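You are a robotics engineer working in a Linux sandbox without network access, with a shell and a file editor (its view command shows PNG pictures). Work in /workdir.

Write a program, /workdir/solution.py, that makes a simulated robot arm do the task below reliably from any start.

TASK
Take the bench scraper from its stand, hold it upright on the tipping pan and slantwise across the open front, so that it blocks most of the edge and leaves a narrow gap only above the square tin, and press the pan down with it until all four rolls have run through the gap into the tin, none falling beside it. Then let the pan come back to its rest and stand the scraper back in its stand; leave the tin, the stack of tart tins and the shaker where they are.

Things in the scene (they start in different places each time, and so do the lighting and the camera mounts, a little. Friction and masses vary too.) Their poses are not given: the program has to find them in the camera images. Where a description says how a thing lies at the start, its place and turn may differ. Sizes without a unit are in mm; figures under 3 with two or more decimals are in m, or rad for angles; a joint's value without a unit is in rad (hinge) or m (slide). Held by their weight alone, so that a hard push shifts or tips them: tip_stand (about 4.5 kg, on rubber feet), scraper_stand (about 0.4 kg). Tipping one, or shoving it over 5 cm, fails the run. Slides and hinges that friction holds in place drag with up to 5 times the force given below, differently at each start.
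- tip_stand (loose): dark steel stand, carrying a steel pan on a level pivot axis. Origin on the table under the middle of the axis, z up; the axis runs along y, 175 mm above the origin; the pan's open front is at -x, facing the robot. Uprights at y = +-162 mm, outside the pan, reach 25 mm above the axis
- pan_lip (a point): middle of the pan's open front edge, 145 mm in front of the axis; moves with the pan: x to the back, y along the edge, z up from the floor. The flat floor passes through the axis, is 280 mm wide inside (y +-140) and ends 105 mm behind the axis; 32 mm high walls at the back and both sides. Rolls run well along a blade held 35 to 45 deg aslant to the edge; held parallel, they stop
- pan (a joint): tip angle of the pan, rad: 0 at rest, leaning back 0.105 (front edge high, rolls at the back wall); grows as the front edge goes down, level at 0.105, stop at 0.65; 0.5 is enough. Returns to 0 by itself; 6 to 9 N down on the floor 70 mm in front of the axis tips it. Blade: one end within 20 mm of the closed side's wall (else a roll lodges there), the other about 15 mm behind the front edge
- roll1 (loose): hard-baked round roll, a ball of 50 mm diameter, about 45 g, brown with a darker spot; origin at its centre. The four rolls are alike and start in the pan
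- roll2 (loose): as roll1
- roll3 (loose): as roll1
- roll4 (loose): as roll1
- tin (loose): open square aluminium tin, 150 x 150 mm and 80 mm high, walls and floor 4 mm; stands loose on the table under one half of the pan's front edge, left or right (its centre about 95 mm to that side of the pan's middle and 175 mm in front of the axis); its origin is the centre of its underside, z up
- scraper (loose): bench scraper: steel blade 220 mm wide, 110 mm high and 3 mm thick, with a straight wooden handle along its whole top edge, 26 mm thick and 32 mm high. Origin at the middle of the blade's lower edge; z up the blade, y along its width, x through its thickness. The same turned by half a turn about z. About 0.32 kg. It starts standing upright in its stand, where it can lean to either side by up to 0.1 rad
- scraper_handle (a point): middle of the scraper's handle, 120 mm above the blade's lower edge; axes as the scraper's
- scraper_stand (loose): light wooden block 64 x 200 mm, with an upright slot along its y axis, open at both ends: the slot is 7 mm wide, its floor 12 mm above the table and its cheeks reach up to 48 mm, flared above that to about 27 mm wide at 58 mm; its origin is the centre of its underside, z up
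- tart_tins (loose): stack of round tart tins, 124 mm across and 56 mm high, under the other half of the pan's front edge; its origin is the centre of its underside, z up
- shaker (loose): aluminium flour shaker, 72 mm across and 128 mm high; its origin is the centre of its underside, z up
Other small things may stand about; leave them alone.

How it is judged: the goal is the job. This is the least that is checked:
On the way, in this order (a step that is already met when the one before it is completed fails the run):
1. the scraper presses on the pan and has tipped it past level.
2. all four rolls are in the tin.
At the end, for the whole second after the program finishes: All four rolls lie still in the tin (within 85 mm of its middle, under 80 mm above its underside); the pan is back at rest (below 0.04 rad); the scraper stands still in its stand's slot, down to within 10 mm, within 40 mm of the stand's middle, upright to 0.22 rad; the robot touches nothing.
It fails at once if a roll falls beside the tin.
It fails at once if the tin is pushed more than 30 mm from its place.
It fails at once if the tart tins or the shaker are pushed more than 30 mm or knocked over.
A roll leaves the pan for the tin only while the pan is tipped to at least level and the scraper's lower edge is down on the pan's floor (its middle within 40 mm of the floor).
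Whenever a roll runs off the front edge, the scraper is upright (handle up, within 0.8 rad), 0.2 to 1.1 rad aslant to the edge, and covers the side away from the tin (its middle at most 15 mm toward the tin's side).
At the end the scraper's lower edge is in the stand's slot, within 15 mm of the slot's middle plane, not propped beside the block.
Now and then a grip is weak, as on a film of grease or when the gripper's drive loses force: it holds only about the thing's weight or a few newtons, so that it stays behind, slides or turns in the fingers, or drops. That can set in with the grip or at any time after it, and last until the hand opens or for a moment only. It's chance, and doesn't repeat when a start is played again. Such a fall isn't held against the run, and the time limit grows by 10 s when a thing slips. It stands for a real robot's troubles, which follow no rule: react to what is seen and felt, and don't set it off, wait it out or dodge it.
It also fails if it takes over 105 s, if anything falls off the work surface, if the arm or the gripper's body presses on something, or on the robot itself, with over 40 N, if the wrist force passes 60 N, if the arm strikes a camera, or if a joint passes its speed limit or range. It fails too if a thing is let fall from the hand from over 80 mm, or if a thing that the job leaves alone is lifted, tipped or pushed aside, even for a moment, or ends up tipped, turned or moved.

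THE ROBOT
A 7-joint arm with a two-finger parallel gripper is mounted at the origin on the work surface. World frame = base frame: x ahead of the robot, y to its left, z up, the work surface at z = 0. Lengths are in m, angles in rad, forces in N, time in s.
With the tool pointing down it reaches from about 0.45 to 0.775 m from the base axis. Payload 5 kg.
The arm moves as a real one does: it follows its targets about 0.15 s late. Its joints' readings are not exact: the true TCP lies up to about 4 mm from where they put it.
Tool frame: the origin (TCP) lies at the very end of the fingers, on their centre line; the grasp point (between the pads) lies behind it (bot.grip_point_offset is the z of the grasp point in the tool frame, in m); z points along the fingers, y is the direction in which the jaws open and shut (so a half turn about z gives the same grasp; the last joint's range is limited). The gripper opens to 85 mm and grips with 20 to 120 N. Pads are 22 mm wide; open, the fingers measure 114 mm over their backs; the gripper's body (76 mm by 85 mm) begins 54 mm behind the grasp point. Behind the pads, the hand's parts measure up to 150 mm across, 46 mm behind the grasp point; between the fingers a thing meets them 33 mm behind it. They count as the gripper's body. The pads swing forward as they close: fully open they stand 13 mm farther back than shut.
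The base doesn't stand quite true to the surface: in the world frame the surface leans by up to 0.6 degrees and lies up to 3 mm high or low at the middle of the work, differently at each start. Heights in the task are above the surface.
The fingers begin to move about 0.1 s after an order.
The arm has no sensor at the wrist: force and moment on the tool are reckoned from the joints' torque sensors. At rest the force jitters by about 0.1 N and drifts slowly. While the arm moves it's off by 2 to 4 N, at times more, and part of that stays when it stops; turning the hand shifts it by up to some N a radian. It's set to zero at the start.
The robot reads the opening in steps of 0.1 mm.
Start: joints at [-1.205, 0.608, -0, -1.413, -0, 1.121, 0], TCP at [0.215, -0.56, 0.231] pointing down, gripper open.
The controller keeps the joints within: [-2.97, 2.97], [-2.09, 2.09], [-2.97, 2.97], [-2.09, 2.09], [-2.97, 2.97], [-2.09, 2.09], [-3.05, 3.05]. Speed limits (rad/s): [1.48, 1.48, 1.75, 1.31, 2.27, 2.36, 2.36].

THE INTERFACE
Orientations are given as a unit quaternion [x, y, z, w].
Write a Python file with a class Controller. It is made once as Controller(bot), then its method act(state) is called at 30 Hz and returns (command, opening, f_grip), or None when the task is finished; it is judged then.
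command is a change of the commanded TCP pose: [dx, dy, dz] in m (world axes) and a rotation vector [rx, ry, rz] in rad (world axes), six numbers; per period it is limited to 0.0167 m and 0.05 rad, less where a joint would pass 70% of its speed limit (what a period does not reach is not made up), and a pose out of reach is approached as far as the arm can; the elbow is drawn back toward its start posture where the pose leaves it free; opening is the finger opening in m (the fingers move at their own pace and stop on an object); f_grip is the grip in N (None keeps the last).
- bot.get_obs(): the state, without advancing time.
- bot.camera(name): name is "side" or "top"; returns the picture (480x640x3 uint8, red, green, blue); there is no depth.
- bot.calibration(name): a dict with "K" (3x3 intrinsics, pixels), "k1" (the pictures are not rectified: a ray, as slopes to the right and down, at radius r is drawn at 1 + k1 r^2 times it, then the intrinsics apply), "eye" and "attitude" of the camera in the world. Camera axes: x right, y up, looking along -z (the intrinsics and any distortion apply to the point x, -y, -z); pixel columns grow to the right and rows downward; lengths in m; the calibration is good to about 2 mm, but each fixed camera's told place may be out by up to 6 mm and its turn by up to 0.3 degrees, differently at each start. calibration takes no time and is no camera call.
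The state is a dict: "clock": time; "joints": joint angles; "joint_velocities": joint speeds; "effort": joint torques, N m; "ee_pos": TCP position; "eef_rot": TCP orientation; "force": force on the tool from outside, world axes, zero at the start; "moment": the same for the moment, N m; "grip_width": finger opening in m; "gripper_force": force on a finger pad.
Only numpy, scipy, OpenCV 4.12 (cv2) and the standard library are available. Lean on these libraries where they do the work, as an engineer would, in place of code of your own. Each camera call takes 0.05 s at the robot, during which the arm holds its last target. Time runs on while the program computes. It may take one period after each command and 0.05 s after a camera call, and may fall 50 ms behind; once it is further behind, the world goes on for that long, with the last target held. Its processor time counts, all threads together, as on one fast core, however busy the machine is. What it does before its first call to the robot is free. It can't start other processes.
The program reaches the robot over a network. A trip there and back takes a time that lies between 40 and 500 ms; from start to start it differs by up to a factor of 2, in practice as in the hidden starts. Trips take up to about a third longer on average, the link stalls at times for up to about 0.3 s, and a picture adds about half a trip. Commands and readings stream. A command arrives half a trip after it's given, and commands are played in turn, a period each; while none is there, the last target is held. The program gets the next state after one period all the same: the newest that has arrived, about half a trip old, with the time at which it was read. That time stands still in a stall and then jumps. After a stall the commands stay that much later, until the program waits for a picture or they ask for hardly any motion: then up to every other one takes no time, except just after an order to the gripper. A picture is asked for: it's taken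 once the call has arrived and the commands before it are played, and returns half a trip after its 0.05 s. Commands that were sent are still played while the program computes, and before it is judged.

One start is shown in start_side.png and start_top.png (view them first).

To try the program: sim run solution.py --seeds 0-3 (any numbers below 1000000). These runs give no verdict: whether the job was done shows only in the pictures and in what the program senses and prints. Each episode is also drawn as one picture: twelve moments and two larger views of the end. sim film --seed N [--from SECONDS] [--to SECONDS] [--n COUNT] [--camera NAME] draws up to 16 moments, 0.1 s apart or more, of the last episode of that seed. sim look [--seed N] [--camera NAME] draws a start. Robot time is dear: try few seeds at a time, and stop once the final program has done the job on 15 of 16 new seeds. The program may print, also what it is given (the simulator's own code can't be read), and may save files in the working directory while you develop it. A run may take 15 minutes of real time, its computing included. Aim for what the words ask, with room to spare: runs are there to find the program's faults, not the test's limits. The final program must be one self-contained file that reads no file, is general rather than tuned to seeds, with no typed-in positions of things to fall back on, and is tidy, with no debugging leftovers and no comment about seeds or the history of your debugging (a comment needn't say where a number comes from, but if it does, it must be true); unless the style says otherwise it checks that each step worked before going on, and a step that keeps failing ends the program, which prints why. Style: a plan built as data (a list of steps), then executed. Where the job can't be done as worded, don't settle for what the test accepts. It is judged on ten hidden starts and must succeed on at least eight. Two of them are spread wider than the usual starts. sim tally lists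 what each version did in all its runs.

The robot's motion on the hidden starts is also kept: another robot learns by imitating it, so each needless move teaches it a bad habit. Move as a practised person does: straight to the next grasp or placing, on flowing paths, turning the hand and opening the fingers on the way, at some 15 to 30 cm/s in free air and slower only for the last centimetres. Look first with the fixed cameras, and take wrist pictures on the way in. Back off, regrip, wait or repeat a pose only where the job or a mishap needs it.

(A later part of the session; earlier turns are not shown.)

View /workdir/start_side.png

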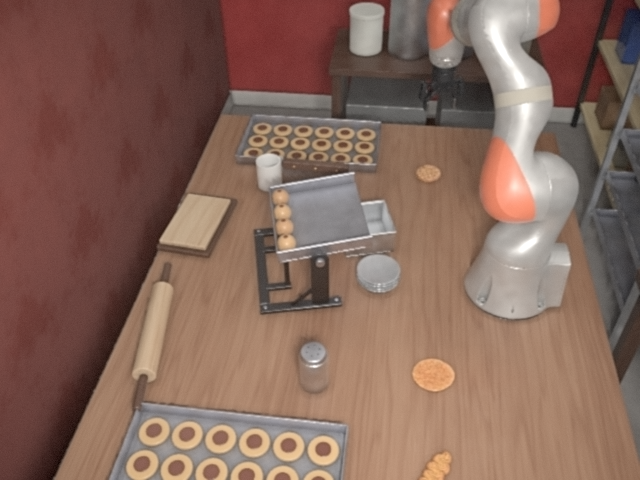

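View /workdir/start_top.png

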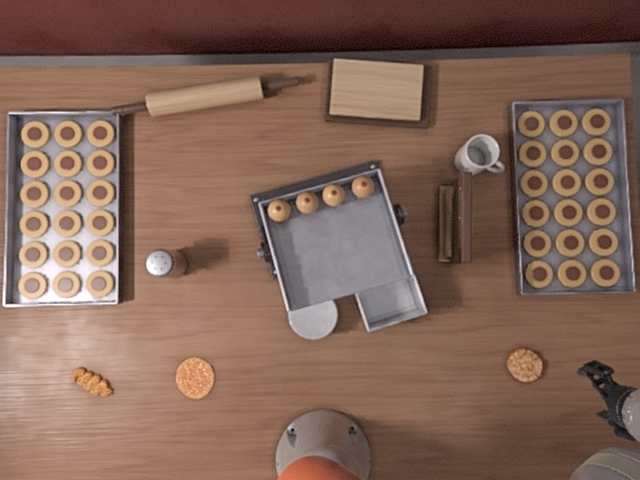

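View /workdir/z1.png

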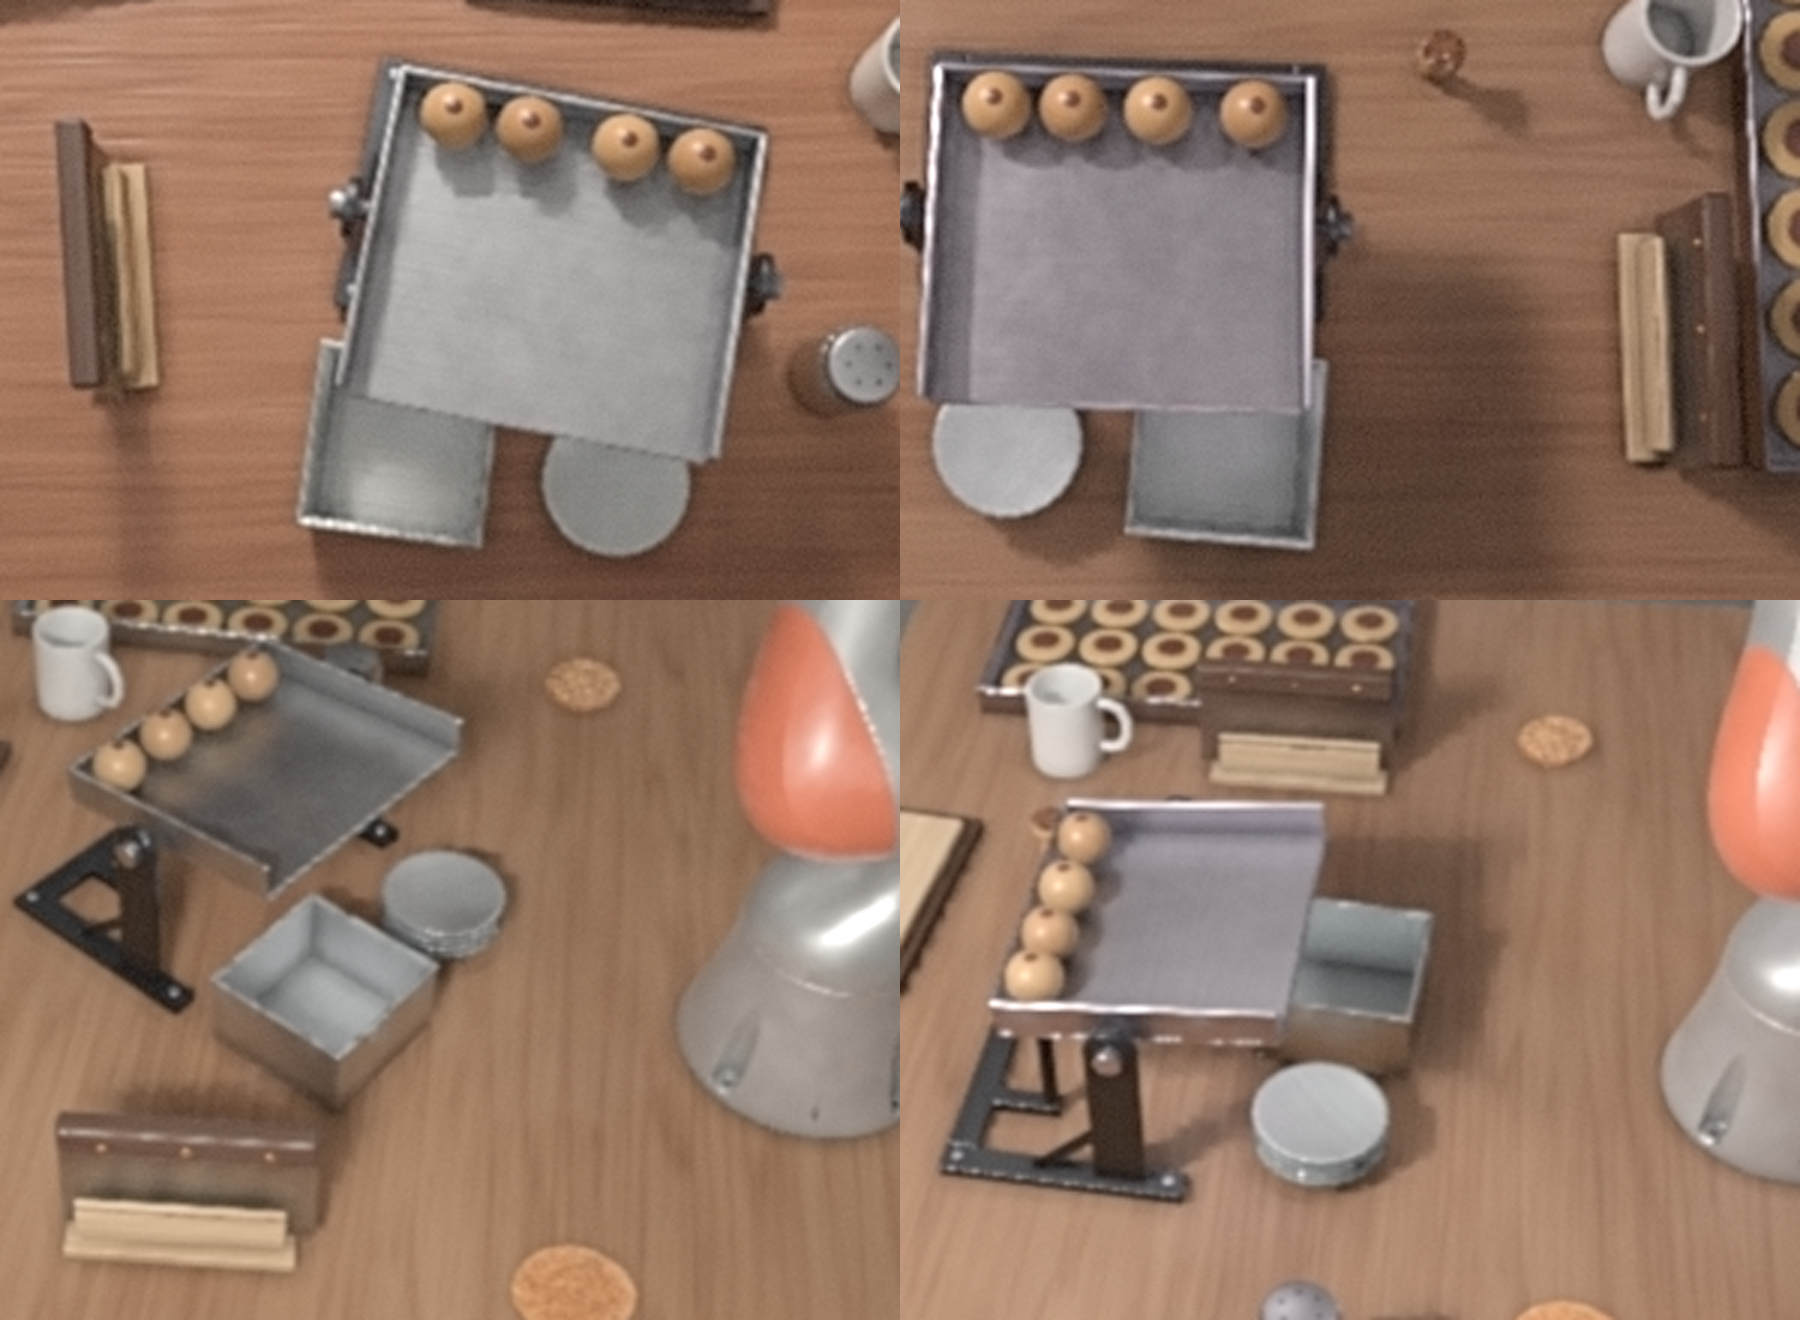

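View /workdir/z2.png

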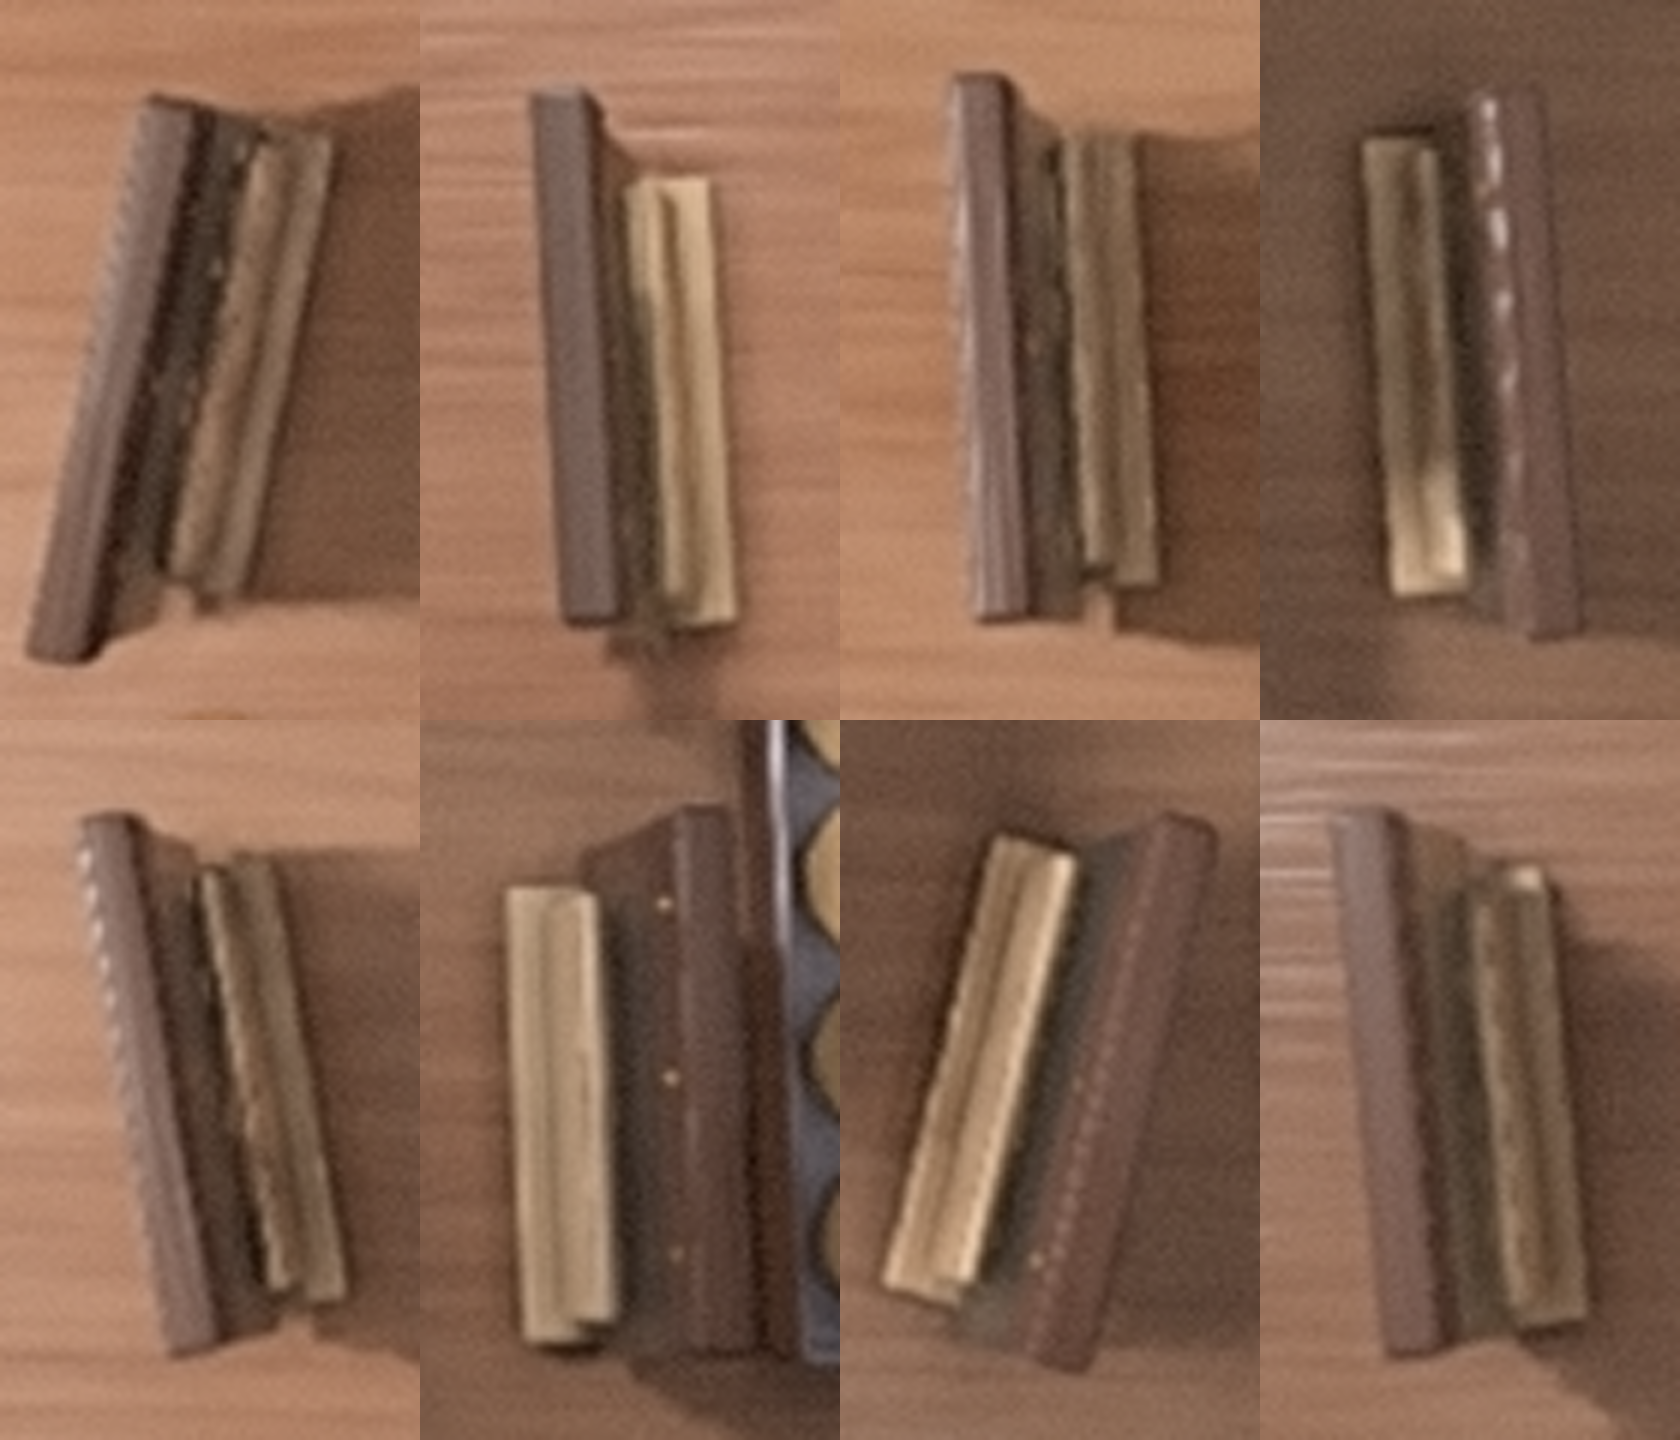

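```bash
cd /workdir; cat > feat.py <<'E'
import pickle,cv2,numpy as np
L=lambda i:pickle.load(open(f'data/s{i}.pkl','rb'))
A=[];B=[]
for i in range(16):
    im=np.log(cv2.GaussianBlur(L(i)['top'].astype('f4'),(0,0),1)+4)
    r,g,b=im.transpose(2,0,1)
    w=r-b; y=2*g-r-b
    print(i,np.median(w[100:400]),np.median(y[100:400]),np.percentile(w[150:330,250:400],25))
    A.append(np.clip(w*300+50,0,255)[60:420,80:560]);B.append(np.clip((y-np.median(y[100:400]))*400+100,0,255)[60:420,80:560])
for n,X in(('fw',A),('fy',B)): cv2.imwrite(n+'.png',np.vstack([np.hstack(X[k:k+4]) for k in(0,4,8,12)]))
E
python3 feat.py
```

View /workdir/fy.png

View /workdir/fw.png

```text
0 0.52968574 -0.059714317 0.03130102
1 0.5424366 -0.08952594 0.02284956
2 0.5396154 -0.041844368 0.044201255
3 0.46111226 -0.053529024 0.040987015
4 0.49426317 -0.06910896 0.031765938
5 0.48313498 -0.07077718 0.0127363205
6 0.53349066 -0.031919718 0.047773242
7 0.4475906 -0.062809944 0.028101325
8 0.48041606 -0.07102823 0.007624984
9 0.51785636 -0.045381546 0.043920875
10 0.49336958 -0.07722473 -0.00017797947
11 0.54304504 -0.023153305 0.053435206
12 0.51357365 -0.055190325 0.015837789
13 0.47457886 -0.0722878 0.025679588
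14 0.4790914 -0.06714296 0.026724935
15 0.48182368 -0.059996128 0.038571477
[ WARN:0@0.712] global loadsave.cpp:1063 imwrite_ Unsupported depth image for selected encoder is fallbacked to CV_8U.
```

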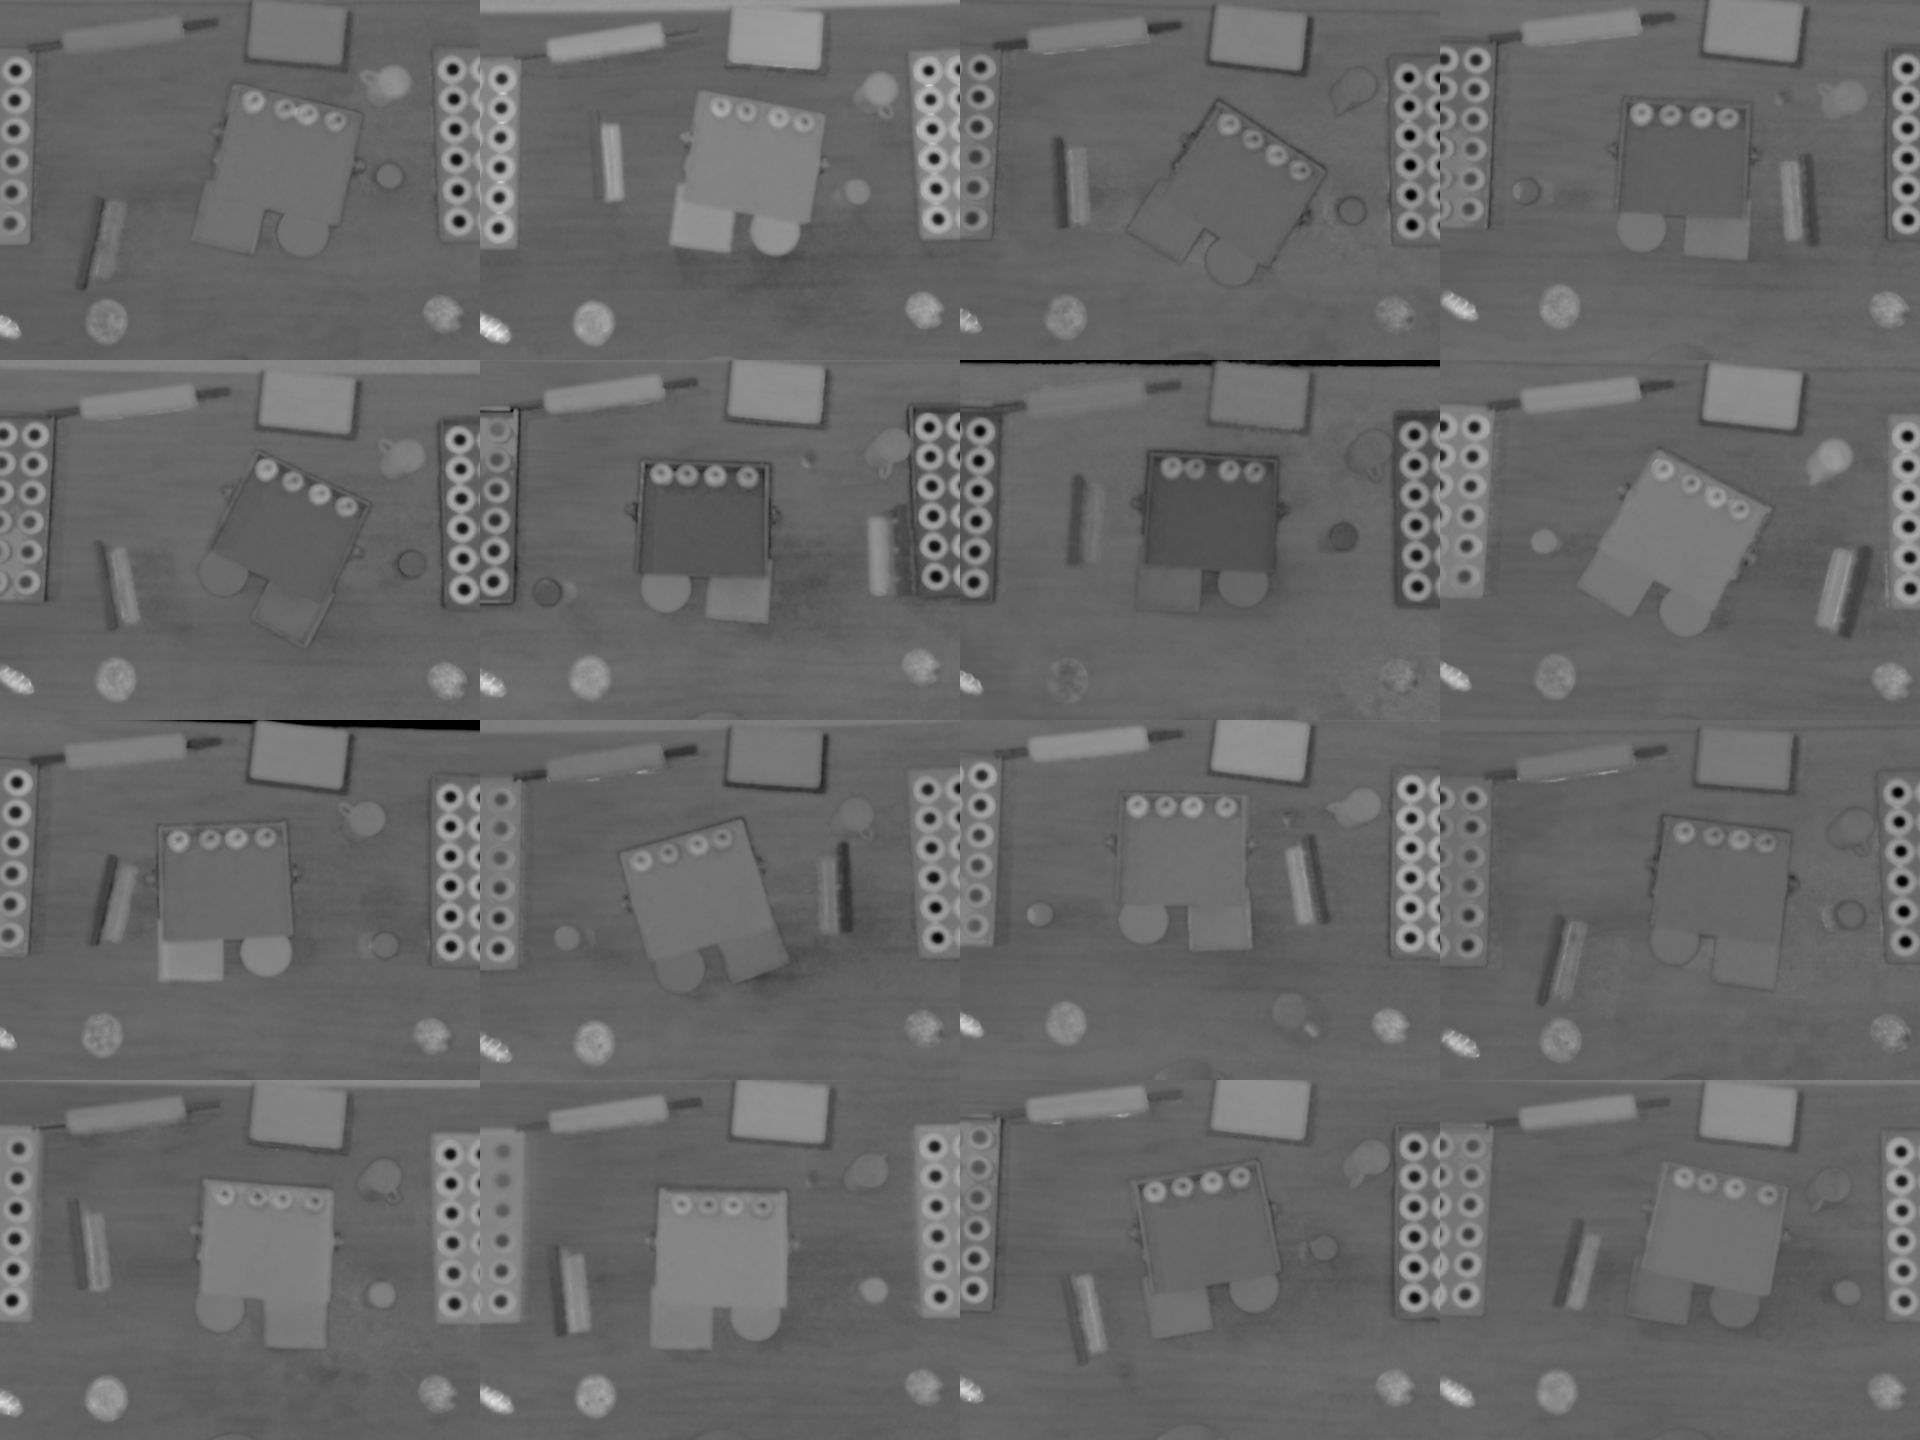

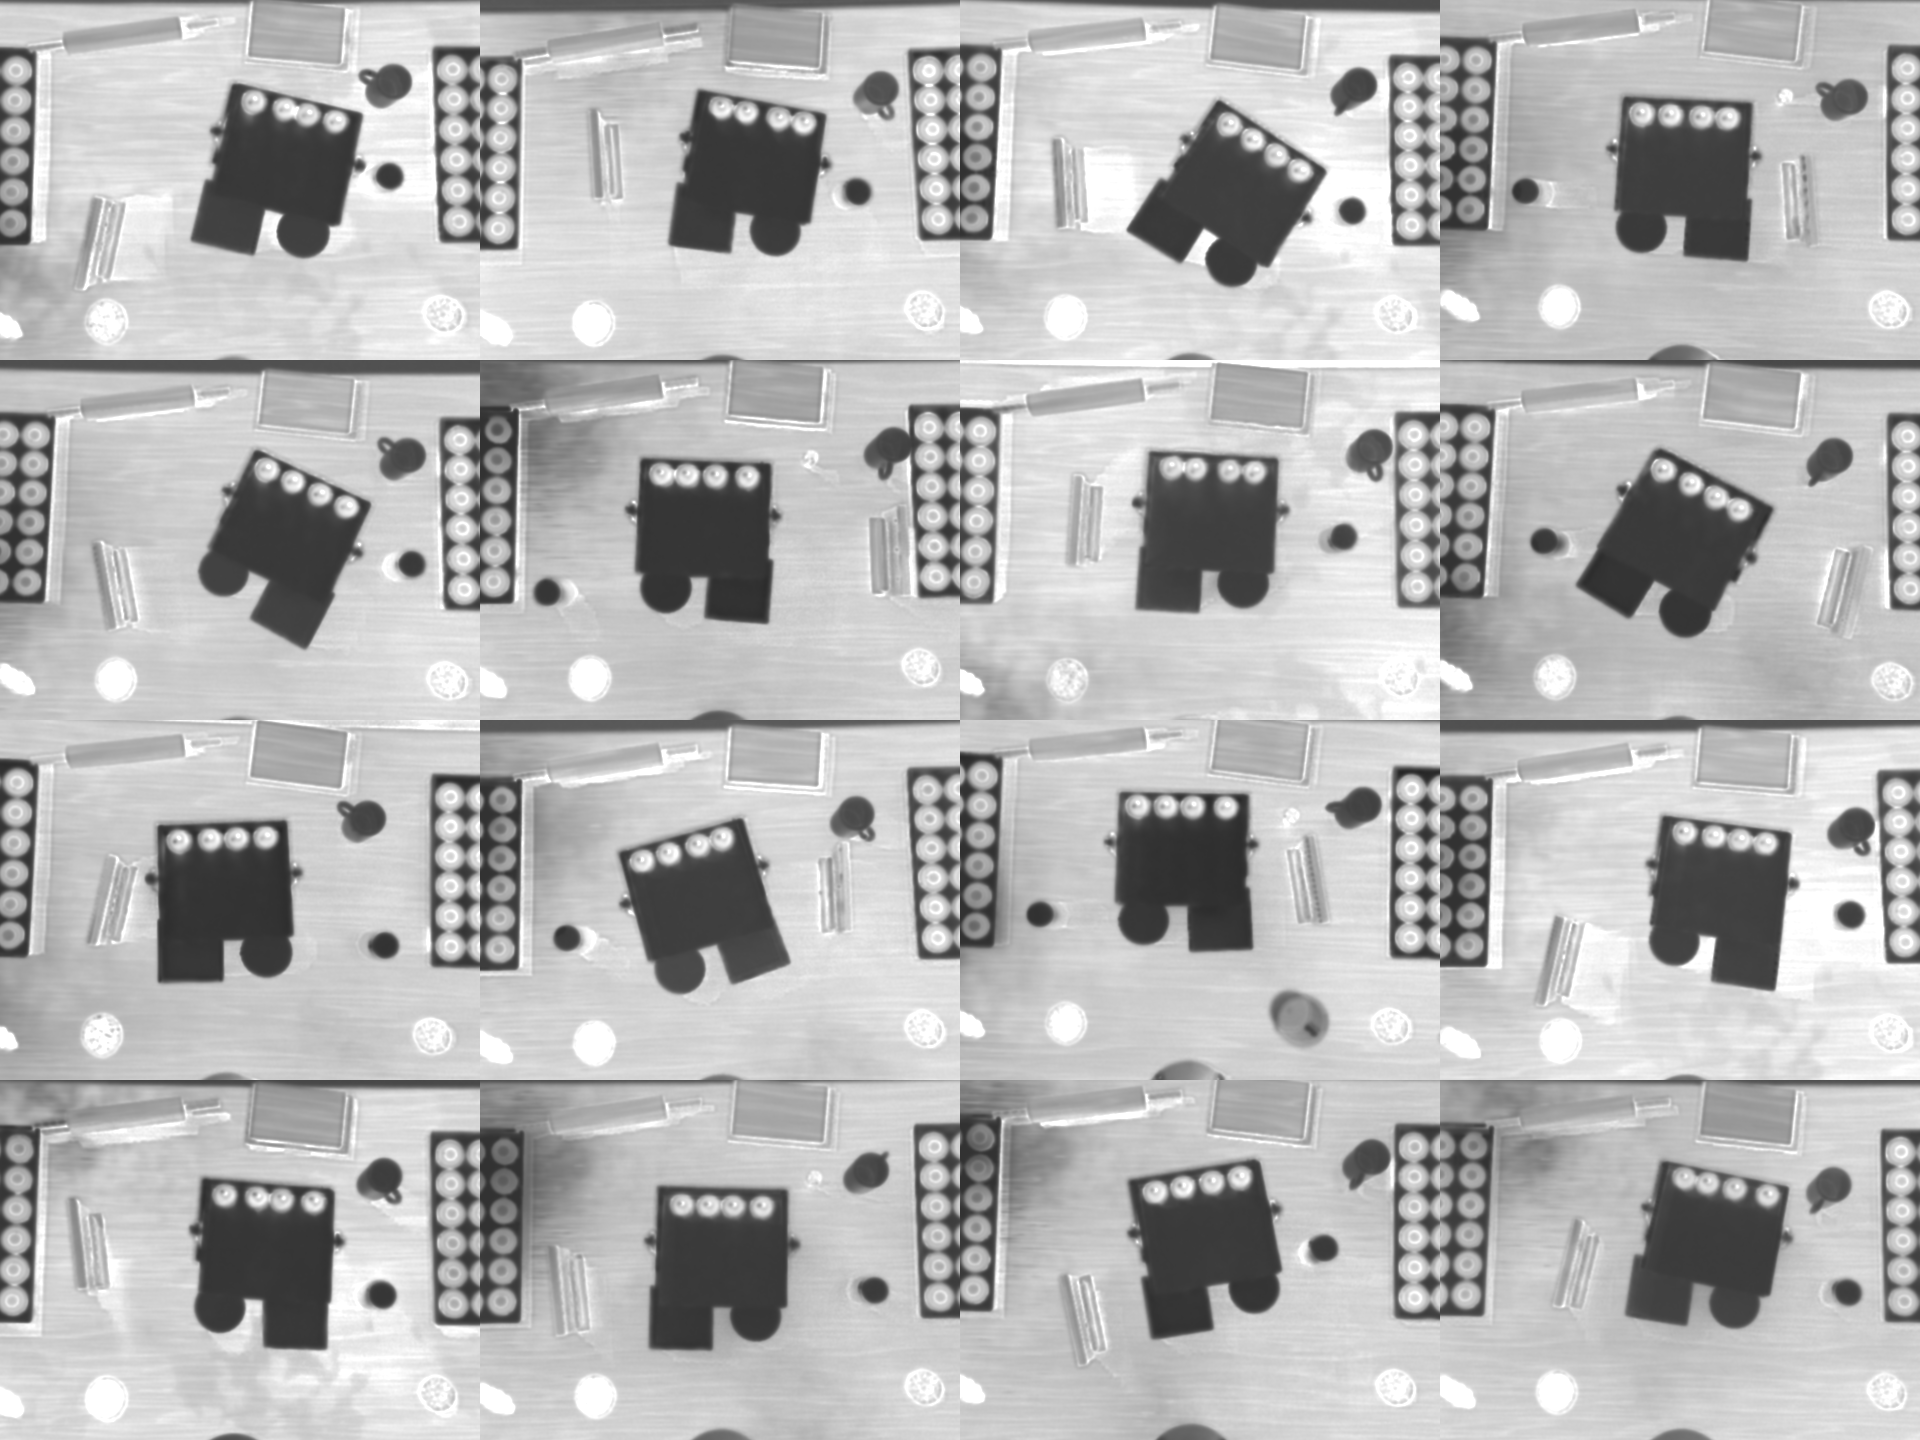

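```bash
cd /workdir; cat > vis.py <<'E'
import itertools
import cv2
import numpy as np
from scipy import ndimage, optimize
from scipy.spatial.transform import Rotation
cv2.setNumThreads(1)

AXIS_HEIGHT = 0.175
PAN_LEVEL = 0.105

def pose(xyz=(0, 0, 0), rotvec=(0, 0, 0)):
    T = np.eye(4)
    T[:3, :3] = cv2.Rodrigues(np.asarray(rotvec, float))[0]
    T[:3, 3] = xyz
    return T

def apply(T, points):
    return np.asarray(points) @ T[:3, :3].T + T[:3, 3]

def on_table(x, y, yaw, z=0.0):
    return pose((x, y, z), (0, 0, yaw))

def pan_floor(stand, angle):
    return stand @ pose((0, 0, AXIS_HEIGHT), (0, PAN_LEVEL - angle, 0))

class Shape:
    """Boxes (x0, x1, y0, y1, z0, z1 in mm) and their edges, cut into short pieces."""
    def __init__(self, boxes, piece=0.035):
        self.boxes = np.array(boxes, float).reshape(-1, 3, 2) / 1000
        pieces = []
        for box in self.boxes:
            for axis in range(3):
                length = box[axis, 1] - box[axis, 0]
                if length < 0.015:
                    continue
                cuts = np.linspace(*box[axis], int(np.ceil(length / piece)) + 1)
                for corner in itertools.product(*np.delete(box, axis, 0)):
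                    line = np.array([np.insert(corner, axis, c) for c in cuts])
                    pieces += zip(line[:-1], line[1:])
        self.pieces = np.array(pieces)

    def hides(self, T, eye, points):
        inv = np.linalg.inv(T)
        start = apply(inv, points)[:, None]
        ray = apply(inv, eye) - start + 1e-12
        a = (self.boxes[..., 0] + 2e-4 - start) / ray
        b = (self.boxes[..., 1] - 2e-4 - start) / ray
        near, far = np.minimum(a, b).max(2), np.maximum(a, b).min(2)
        return ((near < far) & (far > 0)).any(1)

PAN = Shape([(-145, 108, -143, 143, -3, 0), (-145, 108, -143, -140, -3, 32), (-145, 108, 140, 143, -3, 32), (105, 108, -143, 143, -3, 32)])
TIN = Shape([(-75, 75, -75, -71, 0, 80), (-75, 75, 71, 75, 0, 80), (-75, -71, -75, 75, 0, 80), (71, 75, -75, 75, 0, 80)])
STAND = Shape([(-32, 32, -100, 100, 0, 12), (-13, 13, -100, 100, 12, 57)])
SCRAPER = Shape([(-1.5, 1.5, -110, 110, 0, 104), (-13, 13, -110, 110, 104, 136)])

class View:
    def __init__(self, picture, calibration):
        self.K, self.k1 = np.array(calibration["K"]), calibration["k1"]
        self.eye = np.array(calibration["eye"], float)
        self.R = Rotation.from_quat(calibration["attitude"]).as_matrix() * [1, -1, -1]
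        r, g, b = cv2.split(np.log(cv2.GaussianBlur(picture.astype(np.float32), (0, 0), 0.7) + 6))
        self.light, self.warm, self.yellow = (r + g + b) / 3, r - b, 2 * g - r - b
        self.colour = cv2.merge([self.light, 1.5 * self.warm, 3 * self.yellow])

    def project(self, points):
        p = (points - self.eye) @ self.R
        s = p[..., :2] / p[..., 2:]
        s = s * (1 + self.k1 * (s ** 2).sum(-1, keepdims=True))
        return s * self.K.diagonal()[:2] + self.K[:2, 2]

    def sample(self, image, pixels):
        flat = pixels.reshape(len(pixels), -1, 2).astype(np.float32)
        out = cv2.remap(image, flat, None, cv2.INTER_LINEAR, borderMode=cv2.BORDER_REPLICATE)
        return out.reshape(pixels.shape[:-1] + image.shape[2:])

    def plan(self, image, xs, ys, z):
        grid = np.stack(np.broadcast_arrays(xs[:, None], ys[None], z), -1)
        return self.sample(image, self.project(grid))

def patch_kernel(patches, yaw, cell, half):
    """Kernel giving the weighted sum of the means over rectangles (weight, x0, x1, y0, y1 in mm)."""
    u = np.arange(-half, half + 1) * cell * 1000
    x = u[:, None] * np.cos(yaw) + u[None] * np.sin(yaw)
    y = -u[:, None] * np.sin(yaw) + u[None] * np.cos(yaw)
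    kernel = np.zeros(x.shape, np.float32)
    for weight, x0, x1, y0, y1 in patches:
        inside = (x >= x0) & (x <= x1) & (y >= y0) & (y <= y1)
        kernel += weight * inside / inside.sum()
    return kernel

def grey(view):
    return np.clip((0.32 - view.warm) / 0.2, 0, 1)

def search_pan(top):
    cell = 0.006
    xs, ys = np.arange(0.1, 1.1, cell), np.arange(-0.6, 0.6, cell)
    metal = top.plan(grey(top), xs, ys, AXIS_HEIGHT + 0.015)
    patches = [(1, -140, 45, -135, 135), (0.4, -140, 100, 120, 140), (0.4, -140, 100, -140, -120),
               (-0.6, 62, 98, -115, 115), (-0.5, 120, 145, -140, 140),
               (-0.5, -110, 100, 150, 175), (-0.5, -110, 100, -175, -150)]
    best = (-np.inf,)
    for yaw in np.radians(np.arange(-80, 81, 4)):
        score = cv2.filter2D(metal, -1, patch_kernel(patches, yaw, cell, 38), borderType=cv2.BORDER_CONSTANT)
        i, j = np.unravel_index(score.argmax(), score.shape)
        best = max(best, (score[i, j], xs[i], ys[j], yaw))
    return best

def search_scraper(top, pan):
    cell = 0.004
    xs, ys = np.arange(0.05, 0.95, cell), np.arange(-0.75, 0.75, cell)
    yellow = np.clip(top.yellow - np.median(top.yellow), -0.12, 0.12)
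    low, high = top.plan(yellow, xs, ys, 0.035), top.plan(yellow, xs, ys, 0.145)
    dark = top.plan(top.light, xs, ys, 0.145)
    metal = cv2.blur(top.plan(grey(top), xs, ys, 0.035), (15, 15))
    reach = np.hypot(xs[:, None], ys[None])
    allowed = (reach > 0.35) & (reach < 0.85) & (metal < 0.3) & (np.hypot(xs[:, None] - pan[0], ys[None] - pan[1]) > 0.18)
    stand = [(1, -16, 16, -95, 95), (-0.3, 36, 50, -95, 95), (-0.3, -50, -36, -95, 95), (-0.2, -16, 16, 108, 125), (-0.2, -16, 16, -125, -108)]
    handle = [(-1, -11, 11, -105, 105), (0.3, 18, 40, -105, 105), (0.3, -40, -18, -105, 105), (0.2, -11, 11, 116, 130), (0.2, -11, 11, -130, -116)]
    scores=[]
    yaws=np.radians(np.arange(0, 180, 5))
    for yaw in yaws:
        a = cv2.filter2D(low, -1, patch_kernel(stand, yaw, cell, 34))
        b = cv2.filter2D(high + 0.1 * dark, -1, patch_kernel(handle, yaw, cell, 34))
        b = cv2.dilate(b, np.ones((7, 7)))
        scores.append(np.sqrt(np.maximum(a, 0) * np.maximum(b, 0)) * allowed)
    scores=np.array(scores)
    flat=scores.max(0); out=[]
    for _ in range(3):
        i, j = np.unravel_index(flat.argmax(), flat.shape)
        out.append((flat[i, j], xs[i], ys[j], yaws[scores[:,i,j].argmax()]))
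        flat[max(i-20,0):i+20,max(j-20,0):j+20]=0
    return out
E
cat > t1.py <<'E'
from vis import *
import pickle,time
for i in range(16):
    d=pickle.load(open(f'data/s{i}.pkl','rb')); t=time.process_time()
    top=View(d['top'],d['ctop']); p=search_pan(top); t1=time.process_time(); s=search_scraper(top,p[1:])
    print(i,np.round(p,3),*np.round(s,3),round(t1-t,2),round(time.process_time()-t1,2))
E
python3 t1.py
```

```text
0 [ 1.542  0.634 -0.12  -0.209] [0.081 0.426 0.318 1.396] [ 0.061  0.602 -0.582  0.785] [0.058 0.622 0.534 1.571] 0.31 1.02
1 [ 1.502  0.622 -0.078 -0.209] [0.093 0.622 0.286 1.658] [ 0.067  0.606 -0.594  1.571] [ 0.064  0.518 -0.57   0.785] 0.27 1.02
2 [ 1.579  0.568 -0.114 -0.559] [0.099 0.55  0.306 1.658] [ 0.057  0.61  -0.582  0.873] [ 0.053  0.482 -0.666  2.443] 0.26 0.99
3 [ 1.526  0.61   0.006 -0.07 ] [ 0.084  0.498 -0.282  1.571] [ 0.067  0.446 -0.686  3.054] [ 0.065  0.602 -0.59   0.873] 0.27 1.03
4 [ 1.546  0.61  -0.108 -0.419] [0.094 0.454 0.314 1.833] [ 0.065  0.466 -0.59   2.356] [ 0.062  0.602 -0.59   0.785] 0.25 0.95
5 [ 1.525  0.616  0.03  -0.07 ] [ 0.078  0.51  -0.422  1.571] [ 0.066  0.602 -0.434  1.134] [0.065 0.474 0.59  0.785] 0.25 0.97
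6 [ 1.59   0.646 -0.036 -0.07 ] [ 0.062  0.442 -0.682  2.967] [0.062 0.614 0.266 1.484] [ 0.061  0.602 -0.59   0.873] 0.25 0.93
7 [ 1.446  0.598 -0.006 -0.489] [ 0.107  0.458 -0.386  1.309] [0.063 0.614 0.53  1.571] [ 0.062  0.602 -0.578  0.785] 0.25 0.96
8 [1.503 0.616 0.018 0.07 ] [0.109 0.542 0.286 1.396] [ 0.061  0.602 -0.586  0.873] [0.059 0.618 0.53  1.571] 0.22 0.9
9 [1.598 0.604 0.054 0.279] [ 0.093  0.582 -0.29   1.571] [ 0.065  0.834 -0.134  3.054] [ 0.065  0.482 -0.586  2.356] 0.25 1.04
10 [1.456 0.67  0.03  0.07 ] [ 0.096  0.59  -0.278  1.745] [ 0.066  0.522 -0.578  0.873] [ 0.065  0.602 -0.582  0.785] 0.27 1.04
11 [ 1.573  0.616 -0.084 -0.14 ] [0.077 0.414 0.302 1.309] [ 0.058  0.474 -0.666  2.443] [ 0.055  0.622 -0.578  2.269] 0.27 1.04
12 [ 1.37   0.616 -0.066 -0.07 ] [0.075 0.586 0.366 1.745] [0.07  0.614 0.534 1.571] [0.065 0.45  0.622 3.054] 0.28 1.1
13 [ 1.534  0.61   0.    -0.07 ] [0.101 0.49  0.382 1.658] [ 0.067  0.626 -0.526  1.571] [ 0.064  0.542 -0.602  1.571] 0.27 0.98
14 [ 1.5    0.628 -0.012  0.209] [0.089 0.398 0.27  1.745] [ 0.068  0.478 -0.586  2.356] [ 0.063  0.446 -0.678  3.054] 0.28 1.02
15 [ 1.492  0.634 -0.066 -0.209] [0.092 0.526 0.266 1.396] [ 0.059  0.602 -0.578  0.785] [ 0.058  0.47  -0.586  2.356] 0.25 0.94
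```

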